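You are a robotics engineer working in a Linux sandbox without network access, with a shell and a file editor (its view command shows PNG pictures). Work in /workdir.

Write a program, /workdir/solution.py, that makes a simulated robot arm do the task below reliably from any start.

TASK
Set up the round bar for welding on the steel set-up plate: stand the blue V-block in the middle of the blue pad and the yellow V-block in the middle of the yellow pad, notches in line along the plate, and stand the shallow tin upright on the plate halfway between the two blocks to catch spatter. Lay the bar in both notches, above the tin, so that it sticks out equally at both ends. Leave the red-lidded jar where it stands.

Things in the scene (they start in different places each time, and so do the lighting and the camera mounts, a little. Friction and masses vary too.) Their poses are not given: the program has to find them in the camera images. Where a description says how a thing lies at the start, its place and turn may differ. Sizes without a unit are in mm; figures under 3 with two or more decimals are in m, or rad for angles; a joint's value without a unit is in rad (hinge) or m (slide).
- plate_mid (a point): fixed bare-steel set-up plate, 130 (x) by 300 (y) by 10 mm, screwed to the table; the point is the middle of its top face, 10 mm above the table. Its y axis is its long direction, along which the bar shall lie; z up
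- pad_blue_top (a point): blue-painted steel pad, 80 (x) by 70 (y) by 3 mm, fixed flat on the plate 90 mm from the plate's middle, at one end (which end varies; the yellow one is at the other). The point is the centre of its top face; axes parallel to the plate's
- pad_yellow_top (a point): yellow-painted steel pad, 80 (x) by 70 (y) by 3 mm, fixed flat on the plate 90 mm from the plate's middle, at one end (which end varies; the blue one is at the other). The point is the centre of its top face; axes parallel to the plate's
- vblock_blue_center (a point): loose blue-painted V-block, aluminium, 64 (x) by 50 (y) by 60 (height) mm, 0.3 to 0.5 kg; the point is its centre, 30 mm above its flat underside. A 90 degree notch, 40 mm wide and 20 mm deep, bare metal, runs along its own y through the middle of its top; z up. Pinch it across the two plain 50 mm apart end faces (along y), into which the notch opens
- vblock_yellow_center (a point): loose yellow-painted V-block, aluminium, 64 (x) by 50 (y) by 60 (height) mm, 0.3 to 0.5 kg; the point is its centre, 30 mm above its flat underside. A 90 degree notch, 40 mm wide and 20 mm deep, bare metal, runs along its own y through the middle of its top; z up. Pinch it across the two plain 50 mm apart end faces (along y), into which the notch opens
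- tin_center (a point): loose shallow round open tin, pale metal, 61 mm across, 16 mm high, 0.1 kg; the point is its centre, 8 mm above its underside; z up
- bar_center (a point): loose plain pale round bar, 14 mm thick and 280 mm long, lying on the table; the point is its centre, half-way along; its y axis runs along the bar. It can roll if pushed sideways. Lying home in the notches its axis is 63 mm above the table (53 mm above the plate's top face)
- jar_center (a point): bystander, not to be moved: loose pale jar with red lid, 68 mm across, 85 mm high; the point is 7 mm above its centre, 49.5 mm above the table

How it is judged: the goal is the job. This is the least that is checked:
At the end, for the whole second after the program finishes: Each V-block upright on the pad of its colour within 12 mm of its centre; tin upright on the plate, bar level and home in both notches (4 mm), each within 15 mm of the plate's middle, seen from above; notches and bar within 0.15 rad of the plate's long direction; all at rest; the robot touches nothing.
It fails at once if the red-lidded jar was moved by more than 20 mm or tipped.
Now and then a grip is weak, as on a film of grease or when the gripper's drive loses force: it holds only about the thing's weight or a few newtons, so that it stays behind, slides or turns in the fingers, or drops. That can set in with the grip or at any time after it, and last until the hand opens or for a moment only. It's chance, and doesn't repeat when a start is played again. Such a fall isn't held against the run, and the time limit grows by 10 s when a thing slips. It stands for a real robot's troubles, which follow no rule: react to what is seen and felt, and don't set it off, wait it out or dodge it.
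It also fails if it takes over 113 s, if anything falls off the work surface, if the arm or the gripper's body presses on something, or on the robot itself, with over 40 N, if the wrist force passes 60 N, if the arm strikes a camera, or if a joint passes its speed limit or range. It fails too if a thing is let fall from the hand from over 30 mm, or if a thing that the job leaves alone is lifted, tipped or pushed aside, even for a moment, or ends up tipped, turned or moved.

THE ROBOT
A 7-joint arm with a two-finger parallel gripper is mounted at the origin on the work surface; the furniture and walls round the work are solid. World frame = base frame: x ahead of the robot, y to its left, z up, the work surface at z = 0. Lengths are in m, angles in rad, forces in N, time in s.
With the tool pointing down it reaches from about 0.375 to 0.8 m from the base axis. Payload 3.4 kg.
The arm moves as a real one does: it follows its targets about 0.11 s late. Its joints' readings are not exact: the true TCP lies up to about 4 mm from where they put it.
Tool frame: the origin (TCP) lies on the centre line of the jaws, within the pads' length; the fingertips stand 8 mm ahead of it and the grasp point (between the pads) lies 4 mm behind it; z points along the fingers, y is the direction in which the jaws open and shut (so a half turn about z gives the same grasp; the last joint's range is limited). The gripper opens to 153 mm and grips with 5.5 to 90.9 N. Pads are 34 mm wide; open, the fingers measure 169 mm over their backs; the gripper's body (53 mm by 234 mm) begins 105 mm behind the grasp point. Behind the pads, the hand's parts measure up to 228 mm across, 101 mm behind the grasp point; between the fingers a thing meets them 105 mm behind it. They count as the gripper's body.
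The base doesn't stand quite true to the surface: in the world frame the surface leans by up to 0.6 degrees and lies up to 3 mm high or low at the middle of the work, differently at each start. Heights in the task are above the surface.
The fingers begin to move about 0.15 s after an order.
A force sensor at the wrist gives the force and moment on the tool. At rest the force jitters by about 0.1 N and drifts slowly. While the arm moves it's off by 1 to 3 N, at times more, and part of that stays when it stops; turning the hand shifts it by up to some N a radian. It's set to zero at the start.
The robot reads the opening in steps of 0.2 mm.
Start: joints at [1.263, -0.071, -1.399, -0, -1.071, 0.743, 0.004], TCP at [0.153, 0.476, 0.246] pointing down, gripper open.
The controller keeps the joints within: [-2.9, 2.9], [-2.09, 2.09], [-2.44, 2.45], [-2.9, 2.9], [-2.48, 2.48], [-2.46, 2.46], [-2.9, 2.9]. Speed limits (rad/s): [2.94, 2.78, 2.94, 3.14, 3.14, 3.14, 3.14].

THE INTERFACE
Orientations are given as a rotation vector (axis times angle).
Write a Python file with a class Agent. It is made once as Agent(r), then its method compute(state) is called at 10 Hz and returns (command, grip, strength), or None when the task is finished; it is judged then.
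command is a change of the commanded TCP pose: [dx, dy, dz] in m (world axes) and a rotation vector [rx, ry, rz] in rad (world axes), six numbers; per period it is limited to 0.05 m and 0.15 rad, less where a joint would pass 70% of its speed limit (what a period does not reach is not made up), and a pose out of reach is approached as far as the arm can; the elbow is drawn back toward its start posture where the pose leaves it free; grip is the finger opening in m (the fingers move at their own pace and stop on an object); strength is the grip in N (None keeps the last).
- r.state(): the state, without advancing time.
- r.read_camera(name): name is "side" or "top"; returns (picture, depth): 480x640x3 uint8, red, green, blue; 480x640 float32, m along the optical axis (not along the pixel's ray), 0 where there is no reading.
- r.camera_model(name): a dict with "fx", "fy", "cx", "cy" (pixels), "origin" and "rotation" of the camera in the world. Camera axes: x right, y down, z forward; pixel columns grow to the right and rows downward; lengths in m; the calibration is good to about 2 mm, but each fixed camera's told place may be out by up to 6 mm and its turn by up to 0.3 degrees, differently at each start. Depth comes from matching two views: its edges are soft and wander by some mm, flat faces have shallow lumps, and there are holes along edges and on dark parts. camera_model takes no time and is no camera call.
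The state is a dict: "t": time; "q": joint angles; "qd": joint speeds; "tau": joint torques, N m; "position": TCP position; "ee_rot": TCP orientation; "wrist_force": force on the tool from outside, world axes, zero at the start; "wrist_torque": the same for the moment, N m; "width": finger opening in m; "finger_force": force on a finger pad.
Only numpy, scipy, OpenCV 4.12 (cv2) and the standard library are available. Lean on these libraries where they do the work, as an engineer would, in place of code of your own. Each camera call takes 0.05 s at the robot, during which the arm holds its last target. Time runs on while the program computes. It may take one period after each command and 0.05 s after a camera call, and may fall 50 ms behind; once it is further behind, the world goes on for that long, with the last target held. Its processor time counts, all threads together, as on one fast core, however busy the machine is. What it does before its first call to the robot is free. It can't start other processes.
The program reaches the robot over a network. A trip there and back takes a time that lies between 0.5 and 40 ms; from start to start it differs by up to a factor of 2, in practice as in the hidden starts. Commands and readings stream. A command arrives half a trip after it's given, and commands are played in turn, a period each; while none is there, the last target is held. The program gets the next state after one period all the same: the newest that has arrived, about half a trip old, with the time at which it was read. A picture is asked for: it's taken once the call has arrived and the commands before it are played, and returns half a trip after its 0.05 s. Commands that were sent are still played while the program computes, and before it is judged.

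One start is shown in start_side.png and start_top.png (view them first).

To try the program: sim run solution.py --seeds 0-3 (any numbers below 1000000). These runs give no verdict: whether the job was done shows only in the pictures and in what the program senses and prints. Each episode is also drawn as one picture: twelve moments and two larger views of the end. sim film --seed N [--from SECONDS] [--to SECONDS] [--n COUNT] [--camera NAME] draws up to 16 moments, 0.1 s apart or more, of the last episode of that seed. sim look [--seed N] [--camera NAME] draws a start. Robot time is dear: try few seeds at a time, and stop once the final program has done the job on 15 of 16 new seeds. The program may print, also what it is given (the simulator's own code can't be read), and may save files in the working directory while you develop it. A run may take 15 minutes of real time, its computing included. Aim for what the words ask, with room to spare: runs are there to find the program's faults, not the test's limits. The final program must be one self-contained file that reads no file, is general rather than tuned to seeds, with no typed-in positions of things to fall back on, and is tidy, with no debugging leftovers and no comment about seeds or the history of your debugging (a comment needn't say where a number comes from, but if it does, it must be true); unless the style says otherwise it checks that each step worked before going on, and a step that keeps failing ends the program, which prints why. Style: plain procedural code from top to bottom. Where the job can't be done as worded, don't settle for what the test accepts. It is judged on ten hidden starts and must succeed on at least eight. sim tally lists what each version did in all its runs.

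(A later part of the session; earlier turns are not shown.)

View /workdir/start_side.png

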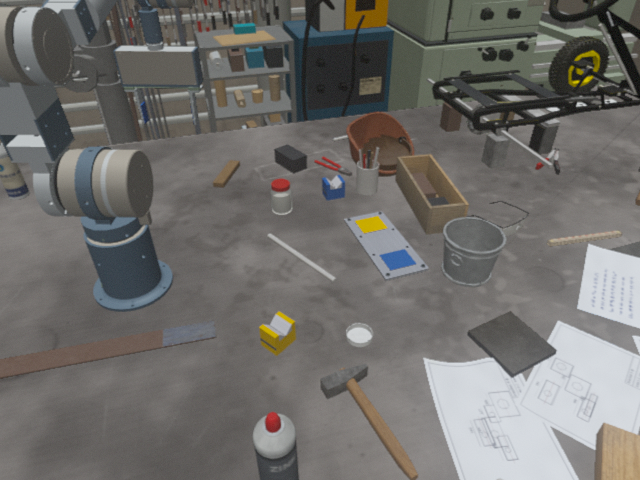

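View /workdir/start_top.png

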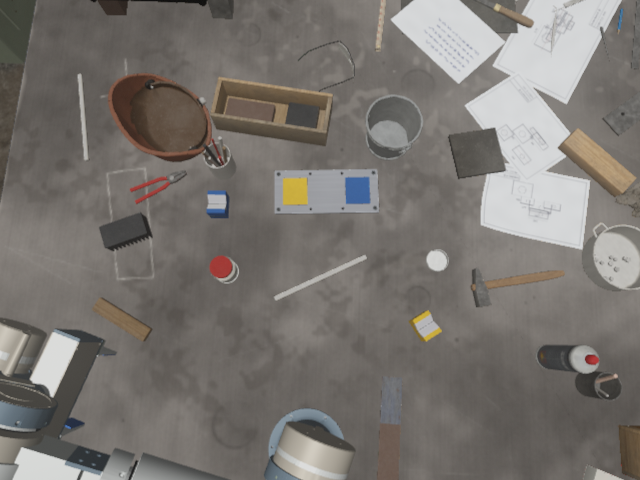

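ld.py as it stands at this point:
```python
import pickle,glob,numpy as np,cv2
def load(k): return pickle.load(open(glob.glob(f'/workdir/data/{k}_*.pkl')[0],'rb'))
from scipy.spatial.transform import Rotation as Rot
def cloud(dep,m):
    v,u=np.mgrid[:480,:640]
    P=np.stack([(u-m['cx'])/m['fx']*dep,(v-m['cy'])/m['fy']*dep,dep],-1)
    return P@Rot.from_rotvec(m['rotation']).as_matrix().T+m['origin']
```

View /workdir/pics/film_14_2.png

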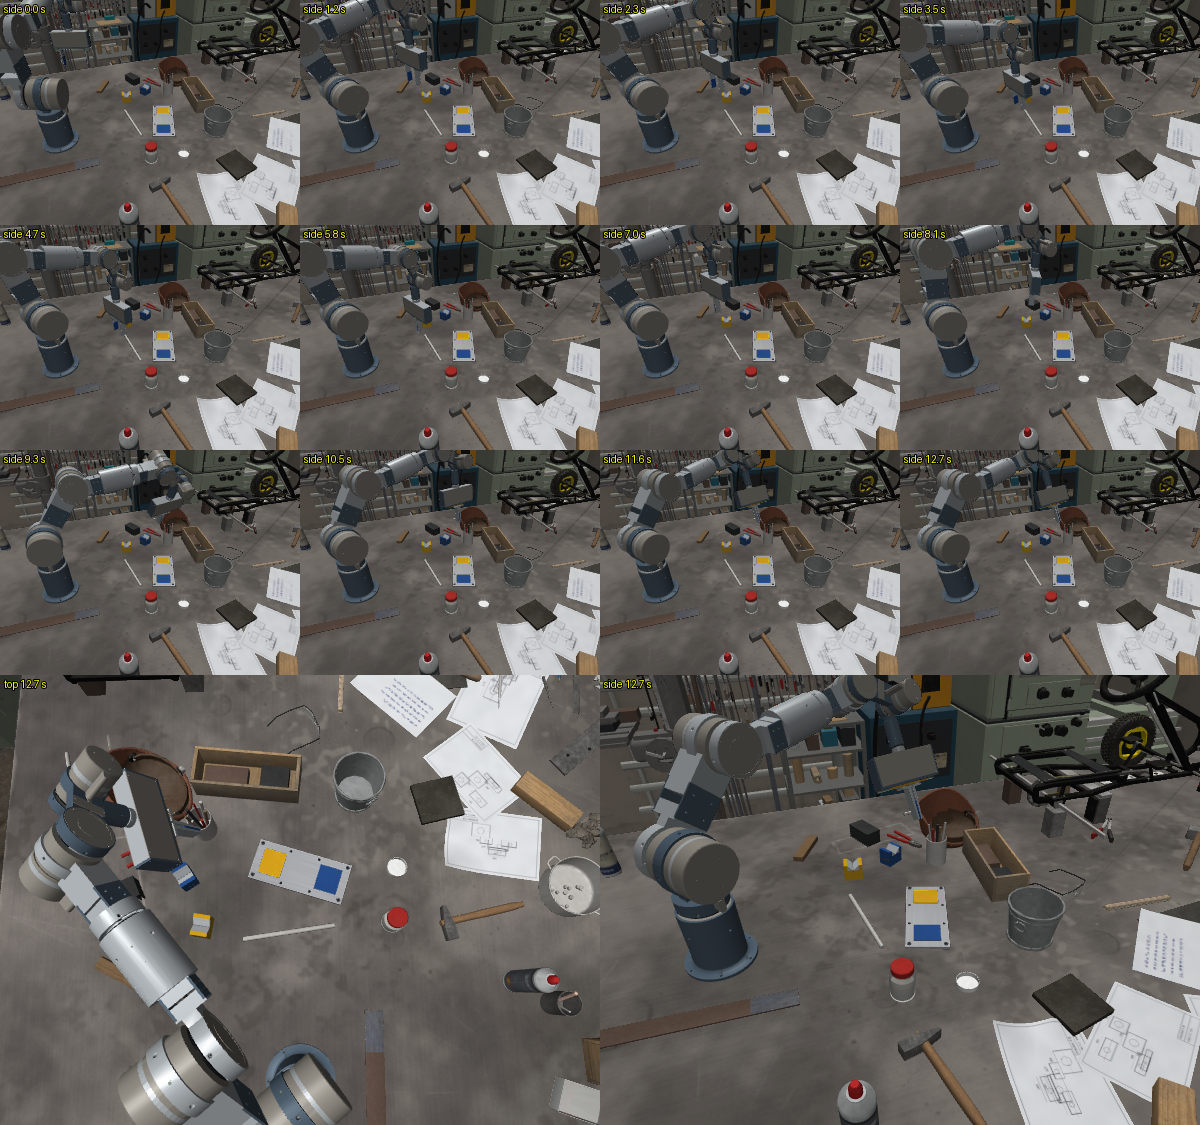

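```bash
cd /workdir; cat > solution.py <<'E'
"""Set up a round bar for welding: two V-blocks on their pads, a tin between them, the bar on top.

The job is one loop: park the arm, look, move one thing that is not yet in its place.  A thing
that slipped or landed badly is simply found out of place at the next look and moved again.

Everything is planned in the table frame, whose z = 0 is the work surface.  A hand pose is
(x, y, z, yaw, tilt): yaw is the heading of the jaws' axis, tilt a lean about that axis.
Functions that move the robot are generators that yield one command per control period.
"""
from types import SimpleNamespace as Record

import cv2
import numpy as np
from scipy import ndimage, optimize
from scipy.spatial.transform import Rotation

cv2.setNumThreads(1)

# The things (m).
COLOURS = ("blue", "yellow")
PLATE_HALF, PLATE_TOP = (0.065, 0.150), 0.010
PAD_HALF, PAD_TOP, PAD_SPACING = (0.040, 0.035), 0.013, 0.180
BLOCK_HALF, BLOCK_HEIGHT, NOTCH_DEPTH = (0.032, 0.025), 0.060, 0.020
TIN_RADIUS, TIN_HEIGHT = 0.0305, 0.016
BAR_RADIUS, BAR_HALF, BAR_HOME_UNDERSIDE = 0.007, 0.140, 0.056
JAR_RADIUS, JAR_HEIGHT = 0.034, 0.092
HALF_SIZE = {"blue": BLOCK_HALF, "yellow": BLOCK_HALF, "tin": (TIN_RADIUS, TIN_RADIUS),
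             "bar": (BAR_HALF, BAR_RADIUS)}          # across and along the jaws' axis
GRIP_FORCE = {"blue": 35.0, "yellow": 35.0, "tin": 20.0, "bar": 35.0}

# The robot (m, s, N).
PERIOD = 0.1
REACH = (0.375, 0.800)
FINGERTIP, FINGER_HALF_WIDTH, FINGER_THICKNESS = 0.008, 0.017, 0.010
BODY_START, BODY_HALF = 0.105, (0.0265, 0.117)
TRAVEL_HEIGHT = 0.200
TRAVEL_SPEED, VERTICAL_SPEED, CARRY_SPEED, TOUCH_SPEED = 0.65, 0.25, 0.22, 0.010
TOUCH_FORCE, BUMP_FORCE = 5.0, 15.0

# What counts as in place (m, rad), and how often one thing is tried.
POSITION_TOLERANCE, TURN_TOLERANCE = 0.006, 0.06
MAX_TRIES = 5

PAINT_HSV = {"blue": ((100, 110, 50), (120, 255, 255)),
             "yellow": ((20, 130, 70), (34, 255, 255)),
             "red": ((0, 130, 80), (5, 255, 255))}
PIXELS = np.stack(np.meshgrid(np.arange(640.0), np.arange(480.0)), -1)


class Failure(Exception):
    """The job cannot go on; the message says why."""


# ---------------------------------------------------------------- plane geometry

def heading(angle):
    return np.array([np.cos(angle), np.sin(angle)])


def bearing(xy):
    return np.arctan2(xy[1], xy[0])


def frame(yaw):
    """Rows: the x and y axes of a frame whose y axis has the given heading."""
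    return np.array([heading(yaw - np.pi / 2), heading(yaw)])


def line_angle(angle):
    """The angle between two lines, which repeats every half turn."""
    return (angle + np.pi / 2) % np.pi - np.pi / 2


def inside(points, centre, yaw, half, margin=0.0):
    return np.all(abs((points - centre) @ frame(yaw).T) < np.add(half, margin), axis=-1)


def in_reach(points, margin=0.03):
    radius = np.hypot(points[..., 0], points[..., 1])
    return (radius > REACH[0] - margin) & (radius < REACH[1] + margin) & (points[..., 0] > 0.2)


def with_height(xy, z):
    return np.concatenate([xy, np.broadcast_to(z, xy.shape[:-1])[..., None]], -1)


def patch(centre, yaw, half, step=0.005):
    """Points that cover a rectangle, edges included."""
    axes = [np.linspace(-h, h, int(2 * h / step) + 2) for h in half]
    return centre + np.stack(np.meshgrid(*axes), -1).reshape(-1, 2) @ frame(yaw)


def disc(centre, radius):
    return centre + np.concatenate([r * heading(np.linspace(0, 2 * np.pi, 36)).T
                                    for r in np.linspace(0.003, radius, 5)])


def ground(plate, xy):
    """Height of the table, plate or pad at the given points."""
    height = np.where(inside(xy, plate.xy, plate.yaw, PLATE_HALF), PLATE_TOP, 0.0)
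    for pad in plate.pads.values():
        height = np.where(inside(xy, pad, plate.yaw, PAD_HALF), PAD_TOP, height)
    return height


def top_points(name, thing):
    """Points on a thing's top.  A thing is its centre xy, underside z, pinching yaw and tilt."""
    if name == "tin":
        return with_height(disc(thing.xy, TIN_RADIUS), thing.z + TIN_HEIGHT)
    xy = patch(thing.xy, thing.yaw, HALF_SIZE[name])
    slope = (xy - thing.xy) @ frame(thing.yaw)[0] * np.tan(thing.tilt)
    return with_height(xy, thing.z - slope + (2 * BAR_RADIUS if name == "bar" else BLOCK_HEIGHT))


# ---------------------------------------------------------------- the camera

def project(cam, points):
    local = (points - cam.origin) @ cam.axes
    return local[..., :2] / local[..., 2:] * cam.focal + cam.centre


def rays(cam, pixels):
    return with_height((pixels - cam.centre) / cam.focal, 1.0) @ cam.axes.T


def at_height(cam, pixels, z):
    """Where the pixels' rays come down to height z."""
    ray = rays(cam, pixels)
    return cam.origin[:2] + ray[..., :2] * ((z - cam.origin[2]) / ray[..., 2])[..., None]


def sample(cam, image, xy, z):
    """The image's values at a two-dimensional array of points."""
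    pixels = project(cam, with_height(xy, z)).astype(np.float32)
    return cv2.remap(image, pixels, None, cv2.INTER_LINEAR)


def point_cloud(cam, depth):
    """A point per pixel; holes in the depth take their nearest reading."""
    nearest = ndimage.distance_transform_edt(depth == 0, return_distances=False, return_indices=True)
    return cam.origin + rays(cam, PIXELS) * cv2.medianBlur(depth[tuple(nearest)], 3)[..., None]


def silhouette(cam, tops, grow):
    """Mask of the pixels covered by what stands under the given top points."""
    pixels = project(cam, np.concatenate([tops, tops * [1, 1, 0]]))
    mask = np.zeros(PIXELS.shape[:2], np.uint8)
    cv2.fillConvexPoly(mask, cv2.convexHull(np.int32(pixels.round())), 1)
    return cv2.dilate(mask, np.ones((2 * grow + 1, 2 * grow + 1), np.uint8)) > 0


def paint_strength(rgb, colour):
    """Large on the paint, near zero on anything grey."""
    red, green, blue = cv2.split(rgb.astype(np.float32))
    return blue - red if colour == "blue" else green - blue


def paint_mask(rgb, colour):
    return cv2.inRange(cv2.cvtColor(rgb, cv2.COLOR_RGB2HSV), *PAINT_HSV[colour]) > 0


def largest_blob(mask, least, what):
    labels, _ = ndimage.label(mask)
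    areas = np.bincount(labels[mask], minlength=1)
    if areas.max() < least:
        raise Failure(f"cannot see the {what}")
    return labels == areas.argmax()


def calibrate(model, rgb, depth):
    """The camera in the table frame, and the table's plane (z = a x + b y + c) in the base frame."""
    cam = Record(origin=np.array(model["origin"], float),
                 axes=Rotation.from_rotvec(model["rotation"]).as_matrix(),
                 focal=np.array([model["fx"], model["fy"]]),
                 centre=np.array([model["cx"], model["cy"]]))
    points = point_cloud(cam, depth)[::3, ::3].reshape(-1, 3)
    points = points[in_reach(points, 0.15) & (abs(points[:, 2]) < 0.025)]
    terms = with_height(points[:, :2], 1.0)
    on_table = np.ones(len(points), bool)
    for _ in range(6):
        plane = np.linalg.lstsq(terms[on_table], points[on_table, 2], rcond=None)[0]
        on_table = abs(points[:, 2] - terms @ plane) < 0.006
    level = Rotation.from_rotvec([-plane[1], plane[0], 0]).as_matrix()
    cam.origin, cam.axes = level @ (cam.origin - [0, 0, plane[2]]), level @ cam.axes
    # The base's own height is better known than the camera's, so trust the camera only in part.
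    plane[2] -= 0.7 * np.median(terms @ plane)

    # The round blue-grey foot of the robot is centred on the origin: it shows the camera's shift.
    spokes, radii = heading(np.radians(np.arange(-60, 95, 3.0))).T, np.arange(0.08, 0.135, 0.0005)
    blue = sample(cam, paint_strength(rgb, "blue"), spokes[:, None] * radii[:, None], 0.005)
    edge = radii[ndimage.gaussian_filter1d(blue, 4, axis=1, order=1).argmin(axis=1)]
    fit = optimize.least_squares(lambda c: np.hypot(*(spokes * edge[:, None] - c[:2]).T) - c[2],
                                 [0, 0, np.median(edge)], loss="cauchy", f_scale=0.0007)
    if np.mean(abs(fit.fun) < 0.0015) > 0.7 and np.hypot(*fit.x[:2]) < 0.018:
        cam.origin[:2] -= fit.x[:2]
    return cam, plane


# ---------------------------------------------------------------- finding the things

def find_plate(cam, rgb, cloud):
    pads = {}
    for colour in COLOURS:
        flat = paint_mask(rgb, colour) & in_reach(cloud) & (cloud[..., 2] < 0.03)
        region = ndimage.binary_dilation(largest_blob(flat, 400, f"{colour} pad"), iterations=3)
        strength = paint_strength(rgb, colour)[region]
        low, high = np.percentile(strength, [10, 80])
        weights = np.clip(1.4 * (strength - low) / (high - low) - 0.2, 0, 1)
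        pads[colour] = np.average(at_height(cam, PIXELS[region], PAD_TOP), axis=0, weights=weights)
    span = pads["yellow"] - pads["blue"]
    if abs(np.linalg.norm(span) - PAD_SPACING) > 0.008:
        raise Failure("the two pads are not seen at their proper distance")
    return Record(xy=pads["blue"] + span / 2, yaw=bearing(span), pads=pads)


def find_jar(cam, rgb, cloud):
    red = paint_mask(rgb, "red") & in_reach(cloud) & (abs(cloud[..., 2] - JAR_HEIGHT) < 0.03)
    lid = largest_blob(red, 100, "jar's red lid")
    return at_height(cam, PIXELS[lid], JAR_HEIGHT - 0.005).mean(axis=0)


def block_faces():
    """A V-block's faces as (corners, outward normal, shade), in drawing order; shade 0 is bare."""
    (x, y), top, n = BLOCK_HALF, BLOCK_HEIGHT, NOTCH_DEPTH
    outline = [(-x, 0), (x, 0), (x, top), (n, top), (0, top - n), (-n, top), (-x, top)]
    faces = []
    for edge, shade in ((3, 0), (4, 0), (1, 1), (6, 1), (2, 2), (5, 2)):
        (ax, az), (bx, bz) = outline[edge], outline[(edge + 1) % len(outline)]
        faces.append(([(ax, -y, az), (ax, y, az), (bx, y, bz), (bx, -y, bz)], (bz - az, 0, ax - bx), shade))
    faces += [([(px, side * y, pz) for px, pz in outline], (0, side, 0), 3) for side in (-1, 1)]
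    return [(np.array(corners), np.array(normal), shade) for corners, normal, shade in faces]


def find_block(cam, plate, rgb, cloud, colour):
    """Fit a drawing of the upright block (and of its pad behind it) to the picture's paint."""
    raised = paint_mask(rgb, colour) & in_reach(cloud) & (abs(cloud[..., 2] - 0.065) < 0.03)
    joined = cv2.dilate(np.uint8(raised), np.ones((21, 21), np.uint8)) > 0
    rough = cloud[largest_blob(joined, 900, f"{colour} block") & raised][:, :2]
    rough = np.percentile(rough, [5, 95], axis=0).mean(axis=0)
    z = float(ground(plate, rough))

    size, fine = 48, 4
    corner = np.int32(project(cam, np.append(rough, z + BLOCK_HEIGHT / 2))) - size // 2
    seen = paint_strength(rgb[corner[1]:corner[1] + size, corner[0]:corner[0] + size], colour).ravel()
    faces, layers = block_faces(), np.vstack([np.zeros(4), 255 * np.eye(4)])

    def draw(canvas, corners, shade):
        pixels = (project(cam, corners) - corner + 0.5) * fine - 0.5
        cv2.fillPoly(canvas, [np.int32(pixels * 16)], layers[shade].tolist(), cv2.LINE_8, 4)

    backdrop = np.zeros((size * fine, size * fine, 4), np.uint8)
    pad_corners = patch(plate.pads[colour], plate.yaw, PAD_HALF, step=1)[[0, 1, 3, 2]]
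    draw(backdrop, with_height(pad_corners, PAD_TOP), 4)

    def misfit(pose):
        canvas, axes = backdrop.copy(), np.eye(3)
        axes[:2, :2] = frame(pose[2])
        for corners, normal, shade in faces:
            corners = corners @ axes + [pose[0], pose[1], z]
            if normal @ axes @ (cam.origin - corners[0]) > 0:
                draw(canvas, corners, shade)
        cover = cv2.resize(canvas, (size, size), interpolation=cv2.INTER_AREA).astype(np.float32)
        terms = with_height(cv2.GaussianBlur(cover, (3, 3), 0.6).reshape(-1, 4) / 255, 1.0)
        return np.maximum(terms @ np.linalg.lstsq(terms, seen, rcond=None)[0], -20) - seen

    def slopes(pose):
        return np.column_stack([(misfit(pose + step) - misfit(pose - step)) / (2 * step.sum())
                                for step in np.diag([0.001, 0.001, 0.04])])

    starts = sorted((np.append(rough, yaw) for yaw in np.arange(12) * np.pi / 12),
                    key=lambda pose: np.sum(misfit(pose) ** 2))
    best = min((optimize.least_squares(misfit, pose, slopes, x_scale=[0.001, 0.001, 0.04], max_nfev=8)
                for pose in starts[:2]), key=lambda fit: fit.cost)
    return Record(xy=best.x[:2], z=z, yaw=best.x[2], tilt=0.0,
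                  misfit=np.std(best.fun) / np.std(seen))


def pale_things(world, rgb, cloud):
    """From 0 to 1 per pixel: how clearly something unpainted lies on the table or the plate."""
    grey = rgb.mean(axis=2, dtype=np.float32)
    on_table = (grey - cv2.blur(cv2.morphologyEx(grey, cv2.MORPH_OPEN, np.ones((27, 27))), (5, 5))) / 70
    change = cv2.absdiff(rgb, world.first_rgb).max(axis=2)
    on_plate = np.maximum(change / np.float32(20), (cloud[..., 2] - 0.03) / 0.02)
    pale = np.clip(np.where(world.plate_mask, on_plate, on_table), 0, 1).astype(np.float32)
    pale[paint_mask(rgb, "blue") | paint_mask(rgb, "yellow") | (cloud[..., 2] > 0.11)] = 0
    return pale


def find_tin(world, rgb, pale):
    """The tin's floor is the brightest disc of its size."""
    cam = world.cam
    bright = pale * rgb.min(axis=2)
    offsets = np.hypot(*np.mgrid[-17:18, -17:18]) * cam.origin[2] / cam.focal[0]
    core, ring = offsets < TIN_RADIUS - 0.006, abs(offsets - TIN_RADIUS - 0.009) < 0.004
    score = cv2.filter2D(bright, -1, core / core.sum() - ring / ring.sum())
    score[~world.reach_mask] = 0
    peak = PIXELS[np.unravel_index(score.argmax(), score.shape)]
    if score.max() < 60:
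        raise Failure("cannot see the tin")
    xy = at_height(cam, peak, TIN_HEIGHT / 2)
    z = float(ground(world.plate, xy))
    for _ in range(4):
        around = np.stack(np.meshgrid(*[np.linspace(-0.036, 0.036, 49)] * 2), -1)
        value = sample(cam, bright, xy + around, z + TIN_HEIGHT / 2)
        floor = (value > 0.8 * np.percentile(value, 80)) & (np.linalg.norm(around, axis=2) < 0.034)
        xy = xy + around[floor].mean(axis=0)
    return Record(xy=xy, z=z, yaw=0.0, tilt=0.0, score=score.max())


def bar_rest(plate, things, xy):
    """Heights of the bar's axis at evenly spaced points along it, when it rests on what is there."""
    least = ground(plate, xy) + BAR_RADIUS
    over_tin = np.linalg.norm(xy - things["tin"].xy, axis=1) < TIN_RADIUS
    least[over_tin] = things["tin"].z + TIN_HEIGHT + BAR_RADIUS
    for block in (things[colour] for colour in COLOURS):
        in_notch = abs(line_angle(bearing(xy[-1] - xy[0]) - block.yaw)) < 0.3
        sunk = NOTCH_DEPTH - BAR_RADIUS * (np.sqrt(2) - 1) if in_notch else 0.0
        least[inside(xy, block.xy, block.yaw, BLOCK_HALF)] = block.z + BLOCK_HEIGHT + BAR_RADIUS - sunk
    along = np.linspace(-1, 1, len(xy))
    rises = np.linspace(-0.08, 0.08, 81)[:, None]
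    middles = (least - rises * along).max(axis=1)
    best = np.argmin(middles + 1e-3 * abs(rises[:, 0]))
    return middles[best] + rises[best] * along


def find_bar(world, pale, things):
    """The bar is the best narrow pale ridge of its length."""
    cam, cell, plane_z = world.cam, 0.003, 0.02
    middle = np.array([np.mean(REACH), 0.0])
    grid = np.stack(np.meshgrid(*[np.arange(-0.6, 0.6, cell)] * 2, indexing="ij"), -1)
    plan = sample(cam, pale, middle + grid, plane_z)
    allowed = np.uint8(in_reach(middle + grid, 0.06))
    centre, best = len(grid) / 2, (0.0,)
    for degrees in range(0, 180, 3):
        turn = cv2.getRotationMatrix2D((centre, centre), degrees, 1)
        turned = cv2.warpAffine(plan, turn, plan.shape)
        ridge = turned - np.maximum(np.roll(turned, 5, 0), np.roll(turned, -5, 0))
        score = cv2.blur(np.maximum(ridge, 0), (int(2 * BAR_HALF / cell), 3))
        _, value, _, peak = cv2.minMaxLoc(score, cv2.warpAffine(allowed, turn, plan.shape))
        best = max(best, (value, degrees, cv2.invertAffineTransform(turn) @ [*peak, 1]), key=lambda b: b[0])
    if best[0] < 0.2:
        raise Failure("cannot see the bar")
    xy, yaw = middle + grid[0, 0] + best[2][::-1] * cell, -np.radians(best[1])

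    # Centre the line on the ridge, then slide it until both of its ends agree with the picture.
    along, across = np.arange(-180, 181) * 0.001, np.arange(-16, 17) * 0.001
    strip = np.stack(np.meshgrid(along, across, indexing="ij"), -1)
    heights = np.full(2, plane_z)
    for _ in range(3):
        z = np.polyval(np.polyfit([-BAR_HALF, BAR_HALF], heights, 1), strip[..., 0])
        value = sample(cam, pale, xy + strip @ frame(yaw), z)
        ridge = np.maximum(value - value[:, [0, -1]].max(axis=1, keepdims=True), 0) ** 2
        mass = ridge.sum(axis=1)
        trust = np.minimum(mass, 8) ** 2 * (abs(along) < BAR_HALF)
        skew, aside = np.polyfit(along, ridge @ across / (mass + 1e-6), 1, w=trust)
        present = np.minimum(mass / 8, 1) - 0.3
        ends = ndimage.gaussian_filter1d(present, 4, order=1)
        shift = along[140:221][np.argmax(ends[:81] - ends[280:])]
        xy, yaw = xy + [shift, aside] @ frame(yaw), yaw + skew
        line = xy + np.linspace(-BAR_HALF, BAR_HALF, 57)[:, None] * frame(yaw)[0]
        pixels = project(cam, with_height(line[[0, -1]], heights))
        heights = bar_rest(world.plate, things, line)[[0, -1]]
        tips = at_height(cam, pixels, heights)
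        xy, yaw = tips.mean(axis=0), bearing(tips[1] - tips[0]) + np.pi / 2
    return Record(xy=xy, z=heights.mean() - BAR_RADIUS, yaw=yaw,
                  tilt=np.arcsin((heights[0] - heights[1]) / (2 * BAR_HALF)), score=best[0])


def find_things(world, rgb, cloud):
    things = {colour: find_block(world.cam, world.plate, rgb, cloud, colour) for colour in COLOURS}
    pale = pale_things(world, rgb, cloud)
    pale[world.jar_mask] = 0
    things["tin"] = find_tin(world, rgb, pale)
    things["bar"] = find_bar(world, pale, things)
    return things


def survey(robot):
    """The first look: what stays put (camera, table, plate, jar, clutter) and the loose things."""
    rgb, depth = robot.read_camera("top")
    cam, plane = calibrate(robot.camera_model("top"), rgb, depth)
    cloud = point_cloud(cam, depth)
    plate = find_plate(cam, rgb, cloud)
    plate_top = with_height(patch(plate.xy, plate.yaw, PLATE_HALF), PLATE_TOP)
    jar_top = with_height(disc(find_jar(cam, rgb, cloud), JAR_RADIUS + 0.003), JAR_HEIGHT)
    world = Record(cam=cam, plane=plane, plate=plate, first_rgb=rgb,
                   plate_mask=silhouette(cam, plate_top, 2), jar_mask=silhouette(cam, jar_top, 1),
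                   reach_mask=in_reach(at_height(cam, PIXELS, 0.0), 0.0))
    things = find_things(world, rgb, cloud)

    arm = cv2.dilate(np.uint8(cloud[..., 2] > TRAVEL_HEIGHT), np.ones((21, 21), np.uint8)) > 0
    other = (cloud[..., 2] > 0.015) & in_reach(cloud, 0.15) & ~arm
    for tops in [plate_top, jar_top] + [top_points(*item) for item in things.items()]:
        other &= ~silhouette(cam, tops, 4)
    clutter = cloud[::2, ::2][other[::2, ::2]]
    # Thin things that stick out of tall clutter, such as pens, do not show in the depth.
    clutter[clutter[:, 2] > 0.075, 2] += 0.06
    plate_top[:, 2] = ground(plate, plate_top[:, :2])
    world.fixed = np.concatenate([clutter, jar_top, plate_top])
    return world, things


def look(robot, world):
    rgb, depth = robot.read_camera("top")
    return find_things(world, rgb, point_cloud(world.cam, depth))


# ---------------------------------------------------------------- planning

def goal_of(name, plate, things):
    if name in COLOURS:
        return Record(xy=plate.pads[name], z=PAD_TOP, yaw=plate.yaw)
    blue, yellow = (things[colour].xy for colour in COLOURS)
    if name == "bar":
        return Record(xy=(blue + yellow) / 2, z=BAR_HOME_UNDERSIDE, yaw=bearing(yellow - blue) + np.pi / 2)
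    return Record(xy=plate.xy, z=PLATE_TOP, yaw=plate.yaw + np.pi / 2)


def in_place(name, plate, things, slack=1.0):
    thing, goal = things[name], goal_of(name, plate, things)
    turn = 0.0 if name == "tin" else line_angle(thing.yaw - goal.yaw)
    return (np.linalg.norm(thing.xy - goal.xy) < slack * POSITION_TOLERANCE
            and abs(turn) < slack * TURN_TOLERANCE and abs(thing.z - goal.z) < 0.004)


def obstacles(world, things, name):
    return np.concatenate([world.fixed] + [top_points(*item) for item in things.items() if item[0] != name])


def hand_boxes(opening, tilt):
    """The hand as upright boxes: rows of centre x, y, half size x, y, and underside, from the TCP."""
    finger_y = (opening + FINGER_THICKNESS) / 2
    parts = [(low, high, side * finger_y, FINGER_HALF_WIDTH, FINGER_THICKNESS / 2)
             for low, high in ((-FINGERTIP, 0.04), (0.04, BODY_START)) for side in (-1, 1)]
    parts += [(low, high, 0.0, *BODY_HALF) for low, high in ((BODY_START, 0.16), (0.16, 0.30))]
    sin, cos = np.sin(tilt), np.cos(tilt)
    return np.array([(sin * (low + high) / 2, y, cos * half_x + abs(sin) * (high - low) / 2, half_y,
                      cos * low - abs(sin) * half_x) for low, high, y, half_x, half_y in parts])


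def gaps(pose, boxes, points):
    """Sideways and vertical gap from every box to every point near the pose."""
    points = points[np.hypot(*(points[:, :2] - pose[:2]).T) < 0.2]
    x, y = frame(pose[3]) @ (points[:, :2] - pose[:2]).T
    cx, cy, half_x, half_y, underside = boxes.T[..., None]
    sideways = np.hypot(np.maximum(abs(x - cx) - half_x, 0), np.maximum(abs(y - cy) - half_y, 0))
    return sideways, pose[2] + underside - points[:, 2]


def plan_grasp(name, world, things):
    """The grasp that keeps the open hand clearest of everything else, plain ones preferred."""
    thing, points = things[name], obstacles(world, things, name)
    if name in COLOURS:
        options = [(0.0, rise, 0.0, tilt) for rise in (0.033, 0.043) for tilt in (0, -0.25, 0.25, -0.5, 0.5)]
    elif name == "tin":
        plain = goal_of(name, world.plate, things).yaw - thing.yaw
        options = [(0.0, FINGERTIP, plain + turn, 0.0) for turn in np.arange(-6, 6) * np.pi / 12]
    else:
        options = [(shift, FINGERTIP, 0.0, thing.tilt) for shift in (0, -0.02, 0.02, -0.045, 0.045)]
    points = points[points[:, 2] > thing.z + 0.005]
    grasps = []
    for shift, rise, turn, tilt in options:
        xy = thing.xy + shift * frame(thing.yaw)[0]
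        pose = np.array([*xy, thing.z + rise - shift * np.tan(thing.tilt), thing.yaw + turn, tilt])
        oddness = 0.2 * abs(shift) + 0.3 * abs(rise - options[0][1]) + 0.01 * abs(tilt - thing.tilt)
        oddness += 0.0005 * abs(turn - options[6][2]) if name == "tin" else 0.0
        for play in (0.014, 0.010, 0.007):
            opening = 2 * (HALF_SIZE[name][1] + play)
            room = np.maximum(*gaps(pose, hand_boxes(opening, tilt), points)).min(initial=0.016)
            grasps.append(Record(pose=pose, opening=opening, shift=shift, room=room,
                                 merit=min(room, play + 0.002) + 0.2 * (room + play) - oddness))
    return max(grasps, key=lambda grasp: grasp.merit)


def plan_yaws(grasp, goal_xy, goal_yaw):
    """The hand's yaw at pick and at place: the least turn that keeps the last joint near its middle."""
    def neutral(xy):
        return bearing(xy) + np.pi / 2

    pick = grasp.pose.copy()
    turn = line_angle(goal_yaw - pick[3])
    flips = np.round((pick[3] + turn / 2 - (neutral(pick) + neutral(goal_xy)) / 2) / np.pi)
    pick[3] -= flips * np.pi
    sign = (-1) ** flips
    pick[4] *= sign
    return pick, pick[3] + turn, sign * grasp.shift


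def plan_carry(start, end, boxes, points, lowest):
    """A low path from above start to above end, bent round tall things where that pays."""
    share = np.linspace(0, 1, 25)[:, None]
    aside = frame(bearing(end[:2] - start[:2]))[0]
    bend = min(np.linalg.norm(end[:2] - start[:2]), 0.3)
    best_cost, best_path = np.inf, None
    for bulge in (0, -0.15, 0.15, -0.3, 0.3, -0.5, 0.5):
        path = start + share * (end - start)
        path[:, :2] += bulge * bend * 4 * share * (1 - share) * aside
        if bulge and not in_reach(path[1:-1], -0.01).all():
            continue
        needed = np.full(len(path), lowest)
        for i, pose in enumerate(path):
            sideways, vertical = gaps(pose, boxes, points)
            needed[i] = np.max(pose[2] - vertical[sideways < 0.02] + 0.018, initial=lowest)
        run = np.r_[0, np.cumsum(np.linalg.norm(np.diff(path[:, :2], axis=0), axis=1))]
        path[:, 2] = (needed - 0.7 * np.maximum(abs(run - run[:, None]) - run[1], 0)).max(axis=1)
        cost = path[:, 2].max() + path[:, 2].mean() + 0.15 * run[-1]
        if cost < best_cost:
            best_cost, best_path = cost, path
    return best_path


# ---------------------------------------------------------------- moving the arm

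def orientation(pose):
    return Rotation.from_euler("ZY", [pose[3] - np.pi / 2, np.pi + pose[4]])


def base_position(arm, pose):
    """A table-frame pose's position in the robot's base frame."""
    return pose[:3] + arm.offset + [0, 0, arm.plane @ [pose[0], pose[1], 1]]


def reached_height(arm):
    return arm.pose[2] + arm.state["position"][2] - base_position(arm, arm.pose)[2]


def command(arm, pose):
    position, rotation = base_position(arm, pose), orientation(pose)
    change = np.r_[position - arm.position, (rotation * arm.rotation.inv()).as_rotvec()]
    arm.pose, arm.position, arm.rotation = np.array(pose), position, rotation
    return change, arm.grip, arm.strength


def wait(arm, seconds):
    for _ in range(round(seconds / PERIOD)):
        yield command(arm, arm.pose)


def at_level(pose, z):
    return np.r_[pose[:2], z, pose[3:]]


def follow(arm, waypoints, speed, stop=None):
    """Run through the waypoints, easing in and out.  False if `stop` cut the move short."""
    path = np.vstack([arm.pose, waypoints])
    legs = np.diff(path, axis=0)
    times = np.max([np.linalg.norm(legs[:, :3], axis=1) / speed, abs(legs[:, 2]) / VERTICAL_SPEED,
                    abs(legs[:, 3]) / 1.25, abs(legs[:, 4]) / 0.6], axis=0)
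    clock = np.r_[0, np.cumsum(times + 1e-9)]
    pace = np.convolve(np.ones(int(clock[-1] / PERIOD) + 1), [1, 2, 2, 2, 1])
    for moment in np.cumsum(pace) / pace.sum() * clock[-1]:
        yield command(arm, [np.interp(moment, clock, column) for column in path.T])
        if stop and stop():
            return False
    return True


def settle(arm):
    """Wait for the arm to arrive; make up for any part of the commands that it did not play."""
    for _ in range(4):
        for _ in range(8):
            yield from wait(arm, PERIOD)
            if abs(arm.state["qd"]).max() < 0.04:
                break
        position, rotation = np.array(arm.state["position"]), Rotation.from_rotvec(arm.state["ee_rot"])
        if np.linalg.norm(position - arm.position) < 0.003 and (rotation * arm.rotation.inv()).magnitude() < 0.015:
            return
        arm.position, arm.rotation = position, rotation
        yield from wait(arm, 0.3)
    raise Failure("the arm does not reach the pose it is sent to")


def travel(arm, pose):
    """With an empty hand: up, round the base above everything, and to a halt above the pose."""
    start, end = at_level(arm.pose, max(arm.pose[2], TRAVEL_HEIGHT)), at_level(pose, max(pose[2], TRAVEL_HEIGHT))
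    share = np.linspace(0, 1, 20)
    path = start + share[:, None] * (end - start)
    radius = np.interp(share, [0, 1], [np.hypot(*start[:2]), np.hypot(*end[:2])])
    path[:, :2] = (radius * heading(np.interp(share, [0, 1], [bearing(start), bearing(end)]))).T
    yield from follow(arm, path, TRAVEL_SPEED)
    yield from settle(arm)


def touch_down(arm, lowest):
    """Creep down until something pushes back.  The height of contact, or None at `lowest`."""
    rest = arm.state["wrist_force"][2]
    while arm.pose[2] > lowest:
        yield command(arm, at_level(arm.pose, arm.pose[2] - TOUCH_SPEED * PERIOD))
        if arm.state["wrist_force"][2] - rest > TOUCH_FORCE:
            return reached_height(arm)
    return None


def set_fingers(arm, opening):
    """Move the fingers and wait until they stand still."""
    arm.grip = opening
    yield from wait(arm, 0.3)
    for _ in range(15):
        before = arm.state["width"]
        yield from wait(arm, PERIOD)
        if abs(arm.state["width"] - before) < 0.0005:
            return


def holding(arm, name):
    return abs(arm.state["width"] - 2 * HALF_SIZE[name][1]) < 0.005


def pick_up(arm, world, name, pose, opening):
    """Close the hand round a thing.  Flat things are taken with the fingertips just off the ground."""
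    arm.grip, arm.strength = opening, GRIP_FORCE[name]
    yield from travel(arm, pose)
    if name in COLOURS:
        yield from follow(arm, [pose], VERTICAL_SPEED)
    else:
        under = ground(world.plate, patch(pose[:2], pose[3], (0.022, opening / 2 + 0.015)))
        yield from follow(arm, [at_level(pose, max(pose[2], under.max() + FINGERTIP) + 0.010)], VERTICAL_SPEED)
        yield from settle(arm)
        contact = yield from touch_down(arm, pose[2] - 0.010)
        if contact is not None:
            if np.ptp(under) == 0:
                arm.offset[2] += contact - FINGERTIP - under.max()
                contact = FINGERTIP + under.max()
            yield command(arm, at_level(pose, contact + 0.001))
    yield from set_fingers(arm, 0.0)


def move_thing(arm, world, things, name, grasp, goal):
    """Pick a thing up and set it down at the goal.  False if it was lost or blocked on the way."""
    thing = things[name]
    pick, yaw, shift = plan_yaws(grasp, goal.xy, goal.yaw)
    yield from pick_up(arm, world, name, pick, grasp.opening)
    rise = arm.pose[2] - thing.z + grasp.shift * np.tan(thing.tilt)
    place = np.array([*(goal.xy + shift * frame(yaw)[0]), goal.z + rise, yaw, 0.0 if name == "bar" else pick[4]])
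    free = np.array(arm.state["wrist_force"])

    def trouble():
        return not holding(arm, name) or np.linalg.norm(arm.state["wrist_force"] - free) > BUMP_FORCE

    arrived = holding(arm, name)
    if arrived:
        boxes = np.vstack([hand_boxes(arm.state["width"], pick[4]), [-shift, 0, *HALF_SIZE[name], -rise]])
        # Lift by more than the fingers overlap the thing, so that one left behind is noticed.
        lowest = arm.pose[2] + (0.040 if name in COLOURS else 0.024)
        path = plan_carry(arm.pose, place, boxes, obstacles(world, things, name), lowest)
        arrived = ((yield from follow(arm, [at_level(arm.pose, path[0, 2])], 0.1, trouble))
                   and (yield from follow(arm, path, CARRY_SPEED, trouble)))
    if holding(arm, name):
        yield from settle(arm)
        support = goal.z if arrived else 0.0
        if arrived:
            yield from follow(arm, [at_level(place, min(arm.pose[2], place[2] + 0.012))], 0.04, trouble)
        contact = yield from touch_down(arm, support + rise - 0.008)
        if contact is not None:
            yield command(arm, at_level(arm.pose, contact))
    arrived = arrived and holding(arm, name)
    yield from set_fingers(arm, min(grasp.opening, arm.state["width"] + 0.02))
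    return arrived


# ---------------------------------------------------------------- the job

def next_move(world, things, bar_start):
    """(name, grasp, goal) of the move to make next, or None when the job is done."""
    plate = world.plate
    bar_laid = things["bar"].z > BLOCK_HEIGHT / 3
    slack = 1.5 if bar_laid else 1.0
    names = [name for name in (*COLOURS, "tin") if not in_place(name, plate, things, slack)]
    if names and bar_laid:
        return "bar", plan_grasp("bar", world, things), bar_start
    if not names and in_place("bar", plate, things):
        return None
    grasps = {name: plan_grasp(name, world, things) for name in names or ["bar"]}

    def priority(name):
        on_plate = inside(things[name].xy, plate.xy, plate.yaw, PLATE_HALF, 0.03)
        return on_plate, round(grasps[name].merit, 3), name != "tin"

    name = max(grasps, key=priority)
    return name, grasps[name], goal_of(name, plate, things)


def do_job(robot, arm):
    world, things = survey(robot)
    arm.plane, arm.offset = world.plane, np.zeros(3)
    arm.position, arm.rotation = np.array(arm.state["position"]), Rotation.from_rotvec(arm.state["ee_rot"])
    arm.pose = parked = np.r_[arm.position, bearing(arm.position) + np.pi / 2, 0.0]
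    bar_start, tries = things["bar"], dict.fromkeys(things, 0)

    while move := next_move(world, things, bar_start):
        name, grasp, goal = move
        tries[name] += 1
        if tries[name] > MAX_TRIES:
            raise Failure(f"{name}: still not in place after {MAX_TRIES} tries")
        arrived = yield from move_thing(arm, world, things, name, grasp, goal)
        jaws = heading(arm.pose[3])
        yield from travel(arm, parked)
        things = look(robot, world)
        miss = things[name].xy - goal.xy
        print(f"{arm.state['t']:.1f} s: {name} {'set down' if arrived else 'slipped or was blocked'}, "
              f"{1000 * np.linalg.norm(miss):.1f} mm from its place")
        # The jaws centre what they hold, so a small miss along them is the camera's error.
        if arrived and name != "bar" and np.linalg.norm(miss) < 0.015:
            arm.offset[:2] -= 0.8 * (miss @ jaws) * jaws
    print("Done: blocks, tin and bar are all seen in place.")


class Agent:
    def __init__(self, r):
        self.arm = Record(state=None, grip=None, strength=None)
        self.job = do_job(r, self.arm)

    def compute(self, state):
        self.arm.state = state
        try:
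            return next(self.job, None)
        except Failure as failure:
            print(f"Stopped: {failure}.")
            return None
E
cat > off.py <<'E'
from ld import *
import solution as S,time,sys
np.set_printoptions(precision=1,suppress=True)
class R:
    def __init__(s,d): s.d=d
    def read_camera(s,n): return s.d[n][0]
    def camera_model(s,n): return s.d[n+'_m']
def overlay(w,th,rgb,z=3,box=(120,340,120,500)):
    im=cv2.resize(rgb[:,:,::-1],None,fx=z,fy=z,interpolation=cv2.INTER_CUBIC)
    for n,t in th.items():
        P=S.top_points(n,t)
        if n=='bar': P[:,2]-=.007
        h=cv2.convexHull(np.int32(((S.project(w.cam,P)+.5)*z-.5)*16)); cv2.polylines(im,[h],True,(255,0,255),1,cv2.LINE_AA,4)
    return im[box[0]*z:box[1]*z,box[2]*z:box[3]*z]
if __name__=='__main__':
  ims=[]
  for k in range(12):
    d=load(k); t=time.process_time(); w,th=S.survey(R(d)); t1=time.process_time(); S.look(R(d),w); t2=time.process_time()
    g={n:S.plan_grasp(n,w,th) for n in th}
    print(k,'%.2f %.2f %.2f'%(t1-t,t2-t1,time.process_time()-t2),len(w.fixed),*['%.2f'%(getattr(x,'misfit',0) or x.score) for x in th.values()],'|',*['%s r%.0f o%.0f z%.0f t%.2f s%.0f;'%(n,x.room*1e3,x.opening*1e3,x.pose[2]*1e3,x.pose[4],x.shift*1e3) for n,x in g.items()])
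    ims.append(overlay(w,th,d['top'][0][0],2,(140,330,140,470)))
  cv2.imwrite('pics/a.png',np.vstack([np.hstack(ims[i:i+3]) for i in range(0,12,3)]))
E
OMP_NUM_THREADS=1 python3 off.py
```

View /workdir/pics/a.png

```text
0 0.31 0.22 0.02 5110 0.18 0.18 230.09 0.77 | blue r16 o78 z33 t0.00 s0; yellow r16 o78 z33 t0.00 s0; tin r16 o89 z8 t0.00 s0; bar r16 o42 z8 t0.00 s0;
1 0.28 0.21 0.02 4940 0.16 0.15 213.94 0.75 | blue r16 o78 z33 t0.00 s0; yellow r16 o78 z33 t0.00 s0; tin r16 o89 z8 t0.00 s0; bar r16 o42 z8 t0.00 s0;
2 0.29 0.22 0.02 4985 0.19 0.19 209.51 0.68 | blue r16 o78 z33 t0.00 s0; yellow r16 o78 z33 t0.00 s0; tin r16 o89 z8 t0.00 s0; bar r16 o42 z8 t0.00 s0;
3 0.28 0.21 0.02 4948 0.19 0.18 230.02 0.76 | blue r16 o78 z33 t0.00 s0; yellow r16 o78 z33 t0.00 s0; tin r16 o89 z8 t0.00 s0; bar r16 o42 z8 t0.00 s0;
4 0.29 0.22 0.02 5006 0.18 0.22 203.01 0.81 | blue r16 o78 z33 t0.00 s0; yellow r16 o78 z33 t0.25 s0; tin r16 o89 z8 t0.00 s0; bar r16 o42 z8 t0.00 s0;
5 0.29 0.22 0.02 5069 0.21 0.17 206.14 0.74 | blue r16 o78 z33 t0.00 s0; yellow r16 o78 z33 t0.00 s0; tin r16 o89 z8 t0.00 s0; bar r16 o42 z8 t0.00 s0;
6 0.29 0.21 0.02 4967 0.24 0.20 200.00 0.82 | blue r16 o78 z33 t0.00 s0; yellow r16 o78 z33 t0.00 s0; tin r16 o89 z8 t0.00 s0; bar r16 o42 z8 t0.00 s0;
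7 0.29 0.21 0.02 5258 0.21 0.20 206.38 0.77 | blue r16 o78 z33 t0.00 s0; yellow r16 o78 z33 t0.00 s0; tin r16 o89 z8 t0.00 s0; bar r16 o42 z8 t0.00 s0;
8 0.28 0.22 0.02 4906 0.16 0.16 205.76 0.77 | blue r16 o78 z33 t0.00 s0; yellow r16 o78 z33 t0.00 s0; tin r16 o89 z8 t0.00 s0; bar r16 o42 z8 t0.00 s0;
9 0.29 0.23 0.02 4929 0.18 0.18 194.85 0.80 | blue r16 o78 z33 t0.00 s0; yellow r16 o78 z33 t0.00 s0; tin r16 o89 z8 t0.00 s0; bar r16 o42 z8 t0.00 s0;
10 0.31 0.24 0.02 5072 0.20 0.15 214.03 0.76 | blue r16 o78 z33 t0.00 s0; yellow r16 o78 z33 t0.00 s0; tin r16 o89 z8 t0.00 s0; bar r16 o42 z8 t0.00 s0;
11 0.30 0.22 0.02 5021 0.17 0.14 211.60 0.74 | blue r16 o78 z33 t0.00 s0; yellow r16 o78 z33 t0.00 s0; tin r16 o89 z8 t0.00 s0; bar r16 o42 z8 t0.00 s0;
```

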